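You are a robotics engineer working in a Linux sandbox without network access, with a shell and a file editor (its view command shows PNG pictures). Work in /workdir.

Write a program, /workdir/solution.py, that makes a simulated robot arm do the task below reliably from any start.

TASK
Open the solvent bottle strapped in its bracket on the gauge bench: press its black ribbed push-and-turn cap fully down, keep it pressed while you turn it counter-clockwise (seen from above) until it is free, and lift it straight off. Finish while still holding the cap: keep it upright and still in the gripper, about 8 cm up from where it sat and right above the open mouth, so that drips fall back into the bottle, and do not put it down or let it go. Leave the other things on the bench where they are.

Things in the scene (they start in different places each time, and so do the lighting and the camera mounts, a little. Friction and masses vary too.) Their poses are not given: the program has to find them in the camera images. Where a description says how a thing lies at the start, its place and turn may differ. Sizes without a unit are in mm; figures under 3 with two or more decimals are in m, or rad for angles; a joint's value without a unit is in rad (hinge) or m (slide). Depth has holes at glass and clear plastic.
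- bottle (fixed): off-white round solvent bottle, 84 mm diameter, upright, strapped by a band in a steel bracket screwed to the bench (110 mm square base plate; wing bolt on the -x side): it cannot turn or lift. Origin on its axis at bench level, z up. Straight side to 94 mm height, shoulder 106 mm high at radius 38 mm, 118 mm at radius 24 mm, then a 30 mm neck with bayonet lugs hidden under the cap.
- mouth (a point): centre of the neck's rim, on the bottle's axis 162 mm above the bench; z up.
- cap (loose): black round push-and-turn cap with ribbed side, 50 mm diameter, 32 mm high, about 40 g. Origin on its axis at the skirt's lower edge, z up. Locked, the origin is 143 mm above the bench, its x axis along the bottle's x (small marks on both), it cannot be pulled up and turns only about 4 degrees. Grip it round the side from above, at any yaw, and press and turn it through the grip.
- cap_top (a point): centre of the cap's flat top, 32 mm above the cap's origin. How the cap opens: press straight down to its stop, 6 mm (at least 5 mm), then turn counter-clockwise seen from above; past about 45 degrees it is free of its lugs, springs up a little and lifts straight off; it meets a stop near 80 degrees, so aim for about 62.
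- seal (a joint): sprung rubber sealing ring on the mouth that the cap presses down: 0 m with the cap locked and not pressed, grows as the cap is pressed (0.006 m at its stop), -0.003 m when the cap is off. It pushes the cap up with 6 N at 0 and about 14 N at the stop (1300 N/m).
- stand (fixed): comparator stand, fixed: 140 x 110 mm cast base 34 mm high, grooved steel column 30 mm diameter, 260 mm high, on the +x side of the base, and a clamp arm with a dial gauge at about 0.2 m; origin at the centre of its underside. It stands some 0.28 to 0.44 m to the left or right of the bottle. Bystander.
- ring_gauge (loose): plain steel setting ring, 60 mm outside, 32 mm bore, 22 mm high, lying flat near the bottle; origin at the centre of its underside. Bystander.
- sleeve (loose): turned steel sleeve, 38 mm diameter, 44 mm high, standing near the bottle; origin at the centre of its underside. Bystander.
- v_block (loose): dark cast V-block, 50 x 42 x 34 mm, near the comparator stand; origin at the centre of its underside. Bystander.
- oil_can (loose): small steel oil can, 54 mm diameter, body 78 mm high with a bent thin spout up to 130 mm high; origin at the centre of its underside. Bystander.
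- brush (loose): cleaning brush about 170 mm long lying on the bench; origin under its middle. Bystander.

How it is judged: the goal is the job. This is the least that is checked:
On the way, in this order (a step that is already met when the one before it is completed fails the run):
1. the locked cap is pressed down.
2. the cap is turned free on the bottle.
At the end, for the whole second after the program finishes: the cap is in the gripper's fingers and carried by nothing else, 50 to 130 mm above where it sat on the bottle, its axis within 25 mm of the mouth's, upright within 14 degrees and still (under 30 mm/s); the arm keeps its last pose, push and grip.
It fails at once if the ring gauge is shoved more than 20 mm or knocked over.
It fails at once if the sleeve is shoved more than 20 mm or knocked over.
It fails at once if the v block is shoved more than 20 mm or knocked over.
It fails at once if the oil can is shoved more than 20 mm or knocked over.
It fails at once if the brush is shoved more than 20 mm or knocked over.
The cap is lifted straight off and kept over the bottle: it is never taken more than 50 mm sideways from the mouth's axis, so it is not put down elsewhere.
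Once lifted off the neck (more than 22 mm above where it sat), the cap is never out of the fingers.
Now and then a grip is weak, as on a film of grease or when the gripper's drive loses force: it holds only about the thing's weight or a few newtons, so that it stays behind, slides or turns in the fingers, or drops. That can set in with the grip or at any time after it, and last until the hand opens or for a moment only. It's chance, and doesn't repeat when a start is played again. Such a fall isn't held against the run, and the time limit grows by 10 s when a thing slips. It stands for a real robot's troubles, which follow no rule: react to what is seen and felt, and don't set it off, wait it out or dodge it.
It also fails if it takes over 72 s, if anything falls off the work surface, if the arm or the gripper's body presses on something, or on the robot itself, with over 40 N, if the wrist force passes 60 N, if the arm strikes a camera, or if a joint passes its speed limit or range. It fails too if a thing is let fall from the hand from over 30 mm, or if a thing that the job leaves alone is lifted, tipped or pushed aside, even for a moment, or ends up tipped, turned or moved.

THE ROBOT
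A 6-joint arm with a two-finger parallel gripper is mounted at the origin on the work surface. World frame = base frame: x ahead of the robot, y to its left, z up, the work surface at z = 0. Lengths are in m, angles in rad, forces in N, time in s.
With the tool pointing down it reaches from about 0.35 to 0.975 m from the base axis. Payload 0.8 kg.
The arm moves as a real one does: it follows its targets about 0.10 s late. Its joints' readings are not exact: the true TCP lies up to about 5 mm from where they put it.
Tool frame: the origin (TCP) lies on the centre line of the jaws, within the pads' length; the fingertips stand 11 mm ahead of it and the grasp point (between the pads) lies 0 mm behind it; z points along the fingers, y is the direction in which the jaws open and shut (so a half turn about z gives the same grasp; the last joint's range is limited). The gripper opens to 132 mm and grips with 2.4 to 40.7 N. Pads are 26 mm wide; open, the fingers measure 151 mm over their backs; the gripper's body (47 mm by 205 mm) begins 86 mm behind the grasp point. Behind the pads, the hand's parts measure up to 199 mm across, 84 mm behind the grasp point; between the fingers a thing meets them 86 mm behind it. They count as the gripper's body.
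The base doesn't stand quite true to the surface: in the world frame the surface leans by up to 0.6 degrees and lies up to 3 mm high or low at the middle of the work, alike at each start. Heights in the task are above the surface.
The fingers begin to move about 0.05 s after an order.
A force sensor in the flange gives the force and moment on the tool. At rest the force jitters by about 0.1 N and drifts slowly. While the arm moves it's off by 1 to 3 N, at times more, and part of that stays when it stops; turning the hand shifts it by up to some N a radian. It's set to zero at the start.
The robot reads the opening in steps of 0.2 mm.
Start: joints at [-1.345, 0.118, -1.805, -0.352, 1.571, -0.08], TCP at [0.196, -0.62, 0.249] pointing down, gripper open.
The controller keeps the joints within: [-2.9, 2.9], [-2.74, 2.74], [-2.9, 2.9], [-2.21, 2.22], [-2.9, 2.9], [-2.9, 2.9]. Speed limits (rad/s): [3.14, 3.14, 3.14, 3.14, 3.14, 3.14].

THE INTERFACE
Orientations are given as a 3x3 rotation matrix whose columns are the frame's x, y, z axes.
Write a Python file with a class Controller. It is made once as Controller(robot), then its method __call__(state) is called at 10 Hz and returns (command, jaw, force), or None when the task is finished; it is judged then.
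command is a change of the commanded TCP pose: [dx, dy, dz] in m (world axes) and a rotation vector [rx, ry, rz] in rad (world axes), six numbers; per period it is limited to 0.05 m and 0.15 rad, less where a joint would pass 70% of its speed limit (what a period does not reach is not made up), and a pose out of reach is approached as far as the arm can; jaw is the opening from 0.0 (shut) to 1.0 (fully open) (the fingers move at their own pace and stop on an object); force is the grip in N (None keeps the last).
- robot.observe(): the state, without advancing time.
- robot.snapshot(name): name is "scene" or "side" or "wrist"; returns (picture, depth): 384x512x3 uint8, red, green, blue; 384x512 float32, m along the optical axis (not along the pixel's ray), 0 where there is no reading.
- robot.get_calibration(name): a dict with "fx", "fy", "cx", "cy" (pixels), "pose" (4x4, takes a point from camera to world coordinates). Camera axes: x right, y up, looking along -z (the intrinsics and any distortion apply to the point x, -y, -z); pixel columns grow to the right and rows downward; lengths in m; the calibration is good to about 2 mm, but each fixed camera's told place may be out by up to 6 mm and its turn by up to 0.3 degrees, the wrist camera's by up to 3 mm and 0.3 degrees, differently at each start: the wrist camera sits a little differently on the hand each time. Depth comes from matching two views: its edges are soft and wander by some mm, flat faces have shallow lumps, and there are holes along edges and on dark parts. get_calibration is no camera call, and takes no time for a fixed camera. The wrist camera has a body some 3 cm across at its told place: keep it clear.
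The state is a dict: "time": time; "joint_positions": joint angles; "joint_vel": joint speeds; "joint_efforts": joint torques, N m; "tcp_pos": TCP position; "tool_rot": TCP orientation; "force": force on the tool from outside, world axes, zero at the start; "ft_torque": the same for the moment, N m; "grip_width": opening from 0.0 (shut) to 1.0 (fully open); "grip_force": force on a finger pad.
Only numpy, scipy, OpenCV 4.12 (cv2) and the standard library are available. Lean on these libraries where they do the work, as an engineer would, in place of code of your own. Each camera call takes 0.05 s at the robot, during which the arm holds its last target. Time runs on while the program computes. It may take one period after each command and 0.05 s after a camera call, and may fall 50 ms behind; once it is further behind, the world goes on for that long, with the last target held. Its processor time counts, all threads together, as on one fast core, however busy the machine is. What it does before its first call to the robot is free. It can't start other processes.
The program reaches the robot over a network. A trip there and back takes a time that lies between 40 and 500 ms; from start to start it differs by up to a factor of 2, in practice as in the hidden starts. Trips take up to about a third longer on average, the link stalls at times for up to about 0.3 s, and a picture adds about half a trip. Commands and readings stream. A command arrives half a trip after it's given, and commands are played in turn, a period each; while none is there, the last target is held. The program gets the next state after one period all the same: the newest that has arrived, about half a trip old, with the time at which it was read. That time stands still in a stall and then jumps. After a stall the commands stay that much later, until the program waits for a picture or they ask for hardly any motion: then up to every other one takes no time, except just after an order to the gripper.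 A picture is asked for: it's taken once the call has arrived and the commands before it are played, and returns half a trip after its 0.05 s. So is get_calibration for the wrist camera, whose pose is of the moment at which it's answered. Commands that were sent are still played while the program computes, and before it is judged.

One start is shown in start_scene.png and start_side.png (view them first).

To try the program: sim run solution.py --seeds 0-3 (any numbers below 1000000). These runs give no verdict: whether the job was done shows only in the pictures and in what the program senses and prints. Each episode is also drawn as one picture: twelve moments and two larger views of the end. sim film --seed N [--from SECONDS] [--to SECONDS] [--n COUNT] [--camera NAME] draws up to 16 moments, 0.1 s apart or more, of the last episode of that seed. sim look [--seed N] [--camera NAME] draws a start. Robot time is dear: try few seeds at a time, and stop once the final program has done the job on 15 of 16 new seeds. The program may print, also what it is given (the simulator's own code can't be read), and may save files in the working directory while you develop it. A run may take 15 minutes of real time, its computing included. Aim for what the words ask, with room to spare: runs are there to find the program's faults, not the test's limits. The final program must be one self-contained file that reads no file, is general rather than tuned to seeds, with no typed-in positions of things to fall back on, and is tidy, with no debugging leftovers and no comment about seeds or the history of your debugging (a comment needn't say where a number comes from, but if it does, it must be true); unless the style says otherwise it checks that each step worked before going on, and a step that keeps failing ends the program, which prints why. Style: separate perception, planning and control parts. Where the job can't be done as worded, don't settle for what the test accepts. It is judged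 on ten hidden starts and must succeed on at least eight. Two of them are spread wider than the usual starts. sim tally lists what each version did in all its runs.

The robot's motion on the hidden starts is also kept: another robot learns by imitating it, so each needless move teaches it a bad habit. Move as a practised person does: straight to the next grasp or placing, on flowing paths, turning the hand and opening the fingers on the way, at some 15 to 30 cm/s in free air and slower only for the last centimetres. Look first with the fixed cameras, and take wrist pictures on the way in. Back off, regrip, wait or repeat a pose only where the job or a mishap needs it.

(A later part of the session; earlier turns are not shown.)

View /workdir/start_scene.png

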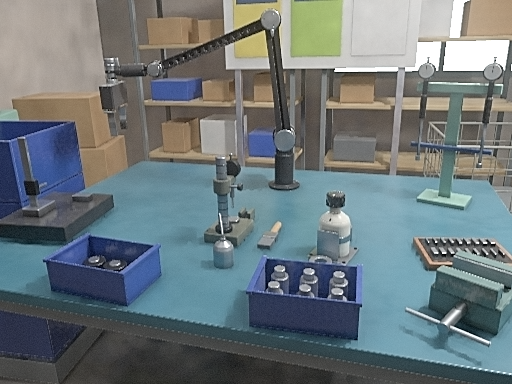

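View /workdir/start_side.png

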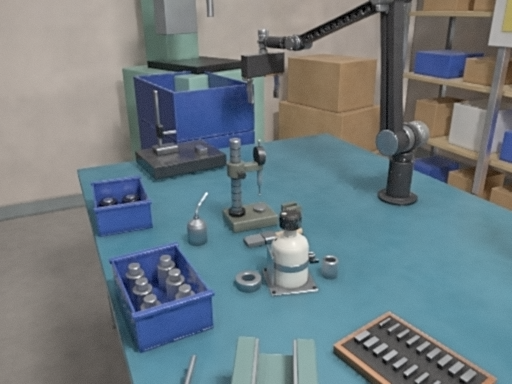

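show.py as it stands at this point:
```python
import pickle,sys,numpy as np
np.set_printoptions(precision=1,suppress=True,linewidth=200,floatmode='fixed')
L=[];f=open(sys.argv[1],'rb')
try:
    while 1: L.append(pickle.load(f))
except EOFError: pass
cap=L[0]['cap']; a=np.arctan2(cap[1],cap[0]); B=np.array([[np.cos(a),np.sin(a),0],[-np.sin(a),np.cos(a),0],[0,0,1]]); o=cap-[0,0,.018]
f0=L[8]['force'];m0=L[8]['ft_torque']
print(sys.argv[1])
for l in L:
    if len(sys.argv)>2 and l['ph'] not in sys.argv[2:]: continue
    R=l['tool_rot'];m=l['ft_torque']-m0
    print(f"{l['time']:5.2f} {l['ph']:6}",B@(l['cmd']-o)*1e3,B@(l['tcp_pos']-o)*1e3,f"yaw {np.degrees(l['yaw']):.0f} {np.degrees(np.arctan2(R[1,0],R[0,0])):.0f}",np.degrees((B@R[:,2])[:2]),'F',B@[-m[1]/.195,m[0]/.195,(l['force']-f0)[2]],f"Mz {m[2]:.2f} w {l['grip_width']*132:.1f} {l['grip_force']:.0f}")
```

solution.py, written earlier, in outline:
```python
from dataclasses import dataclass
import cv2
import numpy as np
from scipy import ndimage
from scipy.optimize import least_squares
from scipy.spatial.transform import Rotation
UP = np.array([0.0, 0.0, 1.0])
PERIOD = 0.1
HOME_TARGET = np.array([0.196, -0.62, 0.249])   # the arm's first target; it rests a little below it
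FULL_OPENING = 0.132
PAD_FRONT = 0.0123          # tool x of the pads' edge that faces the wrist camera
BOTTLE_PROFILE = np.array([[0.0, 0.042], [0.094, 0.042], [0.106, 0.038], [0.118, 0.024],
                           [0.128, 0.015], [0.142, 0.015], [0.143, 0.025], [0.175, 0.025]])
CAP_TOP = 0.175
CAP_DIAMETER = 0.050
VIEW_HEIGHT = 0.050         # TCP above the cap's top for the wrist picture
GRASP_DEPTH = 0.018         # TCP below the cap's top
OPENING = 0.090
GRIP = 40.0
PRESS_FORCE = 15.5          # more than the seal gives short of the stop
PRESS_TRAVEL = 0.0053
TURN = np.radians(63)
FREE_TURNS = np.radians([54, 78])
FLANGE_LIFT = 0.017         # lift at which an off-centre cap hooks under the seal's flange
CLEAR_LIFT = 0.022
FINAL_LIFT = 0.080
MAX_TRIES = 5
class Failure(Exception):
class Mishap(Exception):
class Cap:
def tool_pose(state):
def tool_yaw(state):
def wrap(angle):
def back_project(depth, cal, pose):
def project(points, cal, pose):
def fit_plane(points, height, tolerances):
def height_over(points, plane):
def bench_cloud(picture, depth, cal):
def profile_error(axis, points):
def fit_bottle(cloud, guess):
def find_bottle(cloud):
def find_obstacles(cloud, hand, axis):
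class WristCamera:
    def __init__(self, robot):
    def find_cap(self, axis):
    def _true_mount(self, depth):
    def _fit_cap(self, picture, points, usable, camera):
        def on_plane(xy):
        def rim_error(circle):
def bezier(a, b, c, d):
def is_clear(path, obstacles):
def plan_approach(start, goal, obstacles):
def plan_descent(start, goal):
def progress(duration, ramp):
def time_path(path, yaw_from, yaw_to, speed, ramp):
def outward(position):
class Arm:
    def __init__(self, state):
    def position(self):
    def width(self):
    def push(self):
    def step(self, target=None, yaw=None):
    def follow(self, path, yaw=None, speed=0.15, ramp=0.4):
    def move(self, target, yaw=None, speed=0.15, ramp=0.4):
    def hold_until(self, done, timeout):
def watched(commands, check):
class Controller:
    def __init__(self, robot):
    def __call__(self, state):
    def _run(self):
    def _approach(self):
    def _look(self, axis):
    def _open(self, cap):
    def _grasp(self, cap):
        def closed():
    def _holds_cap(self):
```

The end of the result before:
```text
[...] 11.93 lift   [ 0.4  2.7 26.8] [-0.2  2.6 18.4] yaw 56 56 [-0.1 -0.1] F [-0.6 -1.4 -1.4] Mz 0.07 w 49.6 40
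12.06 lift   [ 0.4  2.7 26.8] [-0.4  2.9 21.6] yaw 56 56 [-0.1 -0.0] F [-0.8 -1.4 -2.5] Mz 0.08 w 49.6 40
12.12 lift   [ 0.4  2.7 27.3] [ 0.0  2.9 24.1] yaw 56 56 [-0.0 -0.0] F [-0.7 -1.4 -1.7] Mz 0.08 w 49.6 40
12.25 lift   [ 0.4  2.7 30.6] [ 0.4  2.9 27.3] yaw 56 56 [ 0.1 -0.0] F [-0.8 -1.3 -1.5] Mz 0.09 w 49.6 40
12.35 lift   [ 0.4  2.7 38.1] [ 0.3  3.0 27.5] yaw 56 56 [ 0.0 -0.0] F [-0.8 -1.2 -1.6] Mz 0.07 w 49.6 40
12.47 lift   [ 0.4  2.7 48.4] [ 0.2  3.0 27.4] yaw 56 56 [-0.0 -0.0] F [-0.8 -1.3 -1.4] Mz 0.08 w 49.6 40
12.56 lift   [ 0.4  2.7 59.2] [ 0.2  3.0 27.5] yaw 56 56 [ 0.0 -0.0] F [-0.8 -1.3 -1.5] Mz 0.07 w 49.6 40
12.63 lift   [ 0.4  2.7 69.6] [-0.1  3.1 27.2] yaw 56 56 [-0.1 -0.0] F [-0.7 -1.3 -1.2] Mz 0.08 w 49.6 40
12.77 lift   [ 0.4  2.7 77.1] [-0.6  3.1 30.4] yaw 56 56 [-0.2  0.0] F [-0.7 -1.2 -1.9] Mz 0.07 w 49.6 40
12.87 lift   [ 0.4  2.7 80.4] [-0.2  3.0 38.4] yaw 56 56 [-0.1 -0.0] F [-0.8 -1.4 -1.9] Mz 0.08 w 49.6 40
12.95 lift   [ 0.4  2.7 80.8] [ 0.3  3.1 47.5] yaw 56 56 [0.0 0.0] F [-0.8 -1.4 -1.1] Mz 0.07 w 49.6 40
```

```bash
cd /workdir; cat > t.py <<'E'
from solution import *
import pickle,glob
np.set_printoptions(precision=1,suppress=True)
for f in sorted(glob.glob('data/p*.pkl')):
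    d=pickle.load(open(f,'rb'))
    class R:
        def get_calibration(s,n): return d['cal0']
        def observe(s): return s.st
        def snapshot(s,n): return s.im
    r=R(); r.st=d['st0']; c=WristCamera(r)
    for im,a,cal,b in d['shots']:
        for st in (a,b):
            r.im,r.st=im,st; cap,_=c.find_cap(d['axis']); print(f,round(st['time'],2),cap.top*1e3,st['tcp_pos']*1e3,st['joint_vel']*100)
E
python3 t.py; python3 show.py data/L534* grasp press | cut -c1-130
```

View /workdir/pics/film_18_2.png

```text
data/p425.pkl 4.31 [ 420.2 -184.   176.3] [ 426.5 -181.2  234.1] [ 0.3  0.9 -0.4 -0.   2.  -0.1]
data/p425.pkl 4.62 [ 420.6 -183.2  175.4] [ 426.8 -180.6  233.3] [-0.6  0.2  0.2  0.2  0.1 -0.2]
data/p425.pkl 5.12 [ 421.2 -181.3  177.7] [ 426.6 -181.1  233.2] [-0.1 -0.1 -0.  -0.1  0.2  0.3]
data/p425.pkl 5.47 [ 421.2 -181.3  177.7] [ 426.6 -181.1  233.2] [ 0.2  0.2 -0.  -0.  -0.1 -0.1]
data/p532.pkl 5.64 [530.9 191.1 178.5] [532.  194.9 232.3] [ -1.5   0.9   0.8  -0.5 -24.6   0. ]
data/p532.pkl 5.91 [532.5 186.3 178.5] [533.5 190.6 232.3] [-1.3  0.2  0.   0.1  2.3  0.1]
data/p532.pkl 6.39 [531.7 184.6 178.3] [533.8 190.2 232.3] [-0.2 -0.1 -0.1 -0.   1.1  0.1]
data/p532.pkl 6.72 [531.8 184.5 178.3] [533.8 190.1 232.4] [0.2 0.2 0.2 0.2 0.1 0. ]
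data/p557.pkl 5.62 [563.5 253.9 181.4] [557.4 250.  233.4] [-0.3  0.7  1.5 -0.2  3.2 -0.2]
data/p557.pkl 5.92 [564.4 253.1 181.2] [558.2 249.4 233.3] [-1.4  0.5 -0.1 -0.4 -1.2 -0.3]
data/p557.pkl 6.38 [562.3 253.2 181.2] [558.8 248.3 233.3] [-0.1 -0.1  0.  -0.1  0.4  0.2]
data/p557.pkl 6.66 [562.3 253.2 181.2] [558.9 248.2 233.3] [-0.4 -0.1  0.3  0.1  0.  -0.1]
data/L534_180.pkl
 5.02 grasp  [ 2.0 12.5 64.1] [-23.2  -3.3  71.8] yaw -12 -13 [-0.2  0.4] F [ 0.5 -0.0 -1.8] Mz 0.01 w 90.1 0
 5.74 grasp  [ 1.7 10.6 62.0] [ 1.6  9.5 64.7] yaw -12 -12 [-0.1 -0.5] F [ 0.0 -0.0 -0.1] Mz 0.00 w 90.1 0
 5.84 grasp  [ 1.1  6.9 56.5] [ 1.9 10.7 64.7] yaw -12 -12 [-0.0  0.0] F [0.0 0.0 0.1] Mz 0.00 w 90.1 0
 5.92 grasp  [ 0.5  3.0 46.5] [ 1.9 11.4 64.8] yaw -12 -12 [0.0 0.2] F [ 0.0  0.1 -0.2] Mz -0.00 w 90.1 0
 6.02 grasp  [ 0.1  0.9 33.6] [ 1.9 11.3 64.7] yaw -12 -12 [-0.0  0.1] F [-0.0 -0.0 -0.4] Mz 0.00 w 90.1 0
 6.10 grasp  [ 0.0  0.2 20.5] [ 2.2 11.3 64.7] yaw -12 -12 [0.1 0.1] F [-0.0  0.0 -0.5] Mz -0.00 w 90.1 0
 6.23 grasp  [0.0 0.0 9.8] [ 4.2 10.8 64.8] yaw -12 -12 [0.4 0.1] F [-0.0  0.1 -0.4] Mz 0.01 w 90.1 0
 6.34 grasp  [0.0 0.0 3.1] [ 5.9  9.7 60.6] yaw -12 -11 [0.8 0.0] F [0.2 0.1 0.4] Mz 0.00 w 90.1 0
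 6.44 grasp  [0.0 0.0 0.3] [ 2.6  6.4 45.6] yaw -12 -11 [ 0.3 -0.0] F [0.0 0.0 0.0] Mz 0.00 w 90.1 0
 6.54 grasp  [0.0 0.0 0.0] [-0.1 -0.5 33.2] yaw -12 -12 [-0.1 -0.6] F [-0.3 -0.2 -0.6] Mz -0.00 w 90.1 0
 6.63 grasp  [0.0 0.0 0.0] [ 2.0 -2.5 25.6] yaw -12 -12 [ 0.3 -0.2] F [0.1 0.0 0.4] Mz 0.00 w 90.1 0
 6.72 grasp  [0.0 0.0 0.0] [-0.6 -4.4 12.5] yaw -12 -12 [-0.2 -0.2] F [-0.1 -0.0 -1.7] Mz 0.01 w 90.1 0
 6.83 grasp  [0.0 0.0 0.0] [-0.7 -4.4  4.7] yaw -12 -12 [-0.1 -0.1] F [0.0 0.0 0.1] Mz 0.01 w 90.1 0
 6.93 grasp  [0.0 0.0 0.0] [ 0.1 -2.4  1.8] yaw -12 -12 [0.0 0.2] F [ 0.0 -0.0  0.2] Mz -0.00 w 90.1 0
 7.03 grasp  [0.0 0.0 0.0] [-0.2 -3.2  0.7] yaw -12 -12 [-0.0 -0.2] F [-0.1 -0.0 -0.2] Mz 0.00 w 89.3 0
 7.08 grasp  [0.0 0.0 0.0] [-0.0 -2.9  0.9] yaw -12 -12 [ 0.0 -0.2] F [-0.0 -0.0 -0.1] Mz 0.00 w 82.9 0
 7.19 grasp  [0.0 0.0 0.0] [ 0.0 -1.4  0.9] yaw -12 -12 [ 0.0 -0.1] F [-0.0  0.1  0.0] Mz -0.00 w 62.8 0
 7.34 press  [ 0.0  0.1 -0.4] [0.7 3.6 1.0] yaw -12 -12 [0.2 0.3] F [ 3.4 -0.2 -3.2] Mz -0.09 w 49.6 40
 7.43 press  [ 0.2  0.9 -2.8] [0.8 3.6 1.0] yaw -12 -12 [0.2 0.8] F [ 1.2  1.0 -0.8] Mz -0.03 w 49.6 40
 7.54 press  [ 0.4  1.8 -5.5] [0.8 3.6 1.0] yaw -12 -12 [0.2 0.6] F [ 2.2  0.1 -2.0] Mz -0.06 w 49.6 40
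 7.64 press  [ 0.6  2.7 -8.3] [0.8 3.6 1.0] yaw -12 -12 [0.2 0.7] F [ 1.4  0.6 -1.1] Mz -0.06 w 49.6 40
 7.72 press  [  0.7   3.4 -10.6] [0.8 3.6 1.0] yaw -12 -12 [0.2 0.7] F [ 2.0  0.5 -1.3] Mz -0.06 w 49.6 40
 7.83 press  [  0.7   3.6 -11.0] [0.8 3.6 1.0] yaw -12 -12 [0.2 0.7] F [ 2.1  0.6 -1.0] Mz -0.09 w 49.6 40
 7.92 press  [  0.7   3.6 -11.4] [0.8 3.6 0.9] yaw -12 -11 [0.2 0.5] F [-1.2  1.0  3.7] Mz -0.01 w 49.6 40
 8.02 press  [  0.7   3.6 -11.8] [ 1.1  3.5 -0.3] yaw -12 -11 [ 0.2 -0.2] F [-3.7  0.3  7.4] Mz -0.00 w 49.6 40
 8.13 press  [  0.7   3.6 -12.2] [ 1.6  3.6 -2.4] yaw -12 -11 [ 0.3 -0.5] F [-6.0  0.5 10.1] Mz -0.01 w 49.6 40
 8.23 press  [  0.7   3.6 -12.6] [ 2.5  3.6 -3.4] yaw -12 -10 [ 0.4 -0.7] F [-7.9  0.6 12.4] Mz 0.01 w 49.6 40
 8.34 press  [  0.7   3.6 -13.0] [ 2.5  3.6 -4.3] yaw -12 -10 [ 0.4 -0.8] F [-9.3  0.4 13.2] Mz 0.00 w 49.6 40
 8.43 press  [  0.7   3.6 -13.4] [ 2.5  3.6 -4.6] yaw -12 -10 [ 0.4 -0.8] F [-9.6  0.3 13.6] Mz 0.01 w 49.6 40
 8.53 press  [  0.7   3.6 -13.8] [ 2.5  3.6 -4.8] yaw -12 -10 [ 0.5 -0.8] F [-9.9  0.3 13.8] Mz 0.00 w 49.6 40
 8.57 press  [  0.7   3.6 -14.2] [ 2.5  3.6 -4.9] yaw -12 -10 [ 0.5 -0.8] F [-10.2   0.4  13.7] Mz 0.00 w 49.6 40
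```

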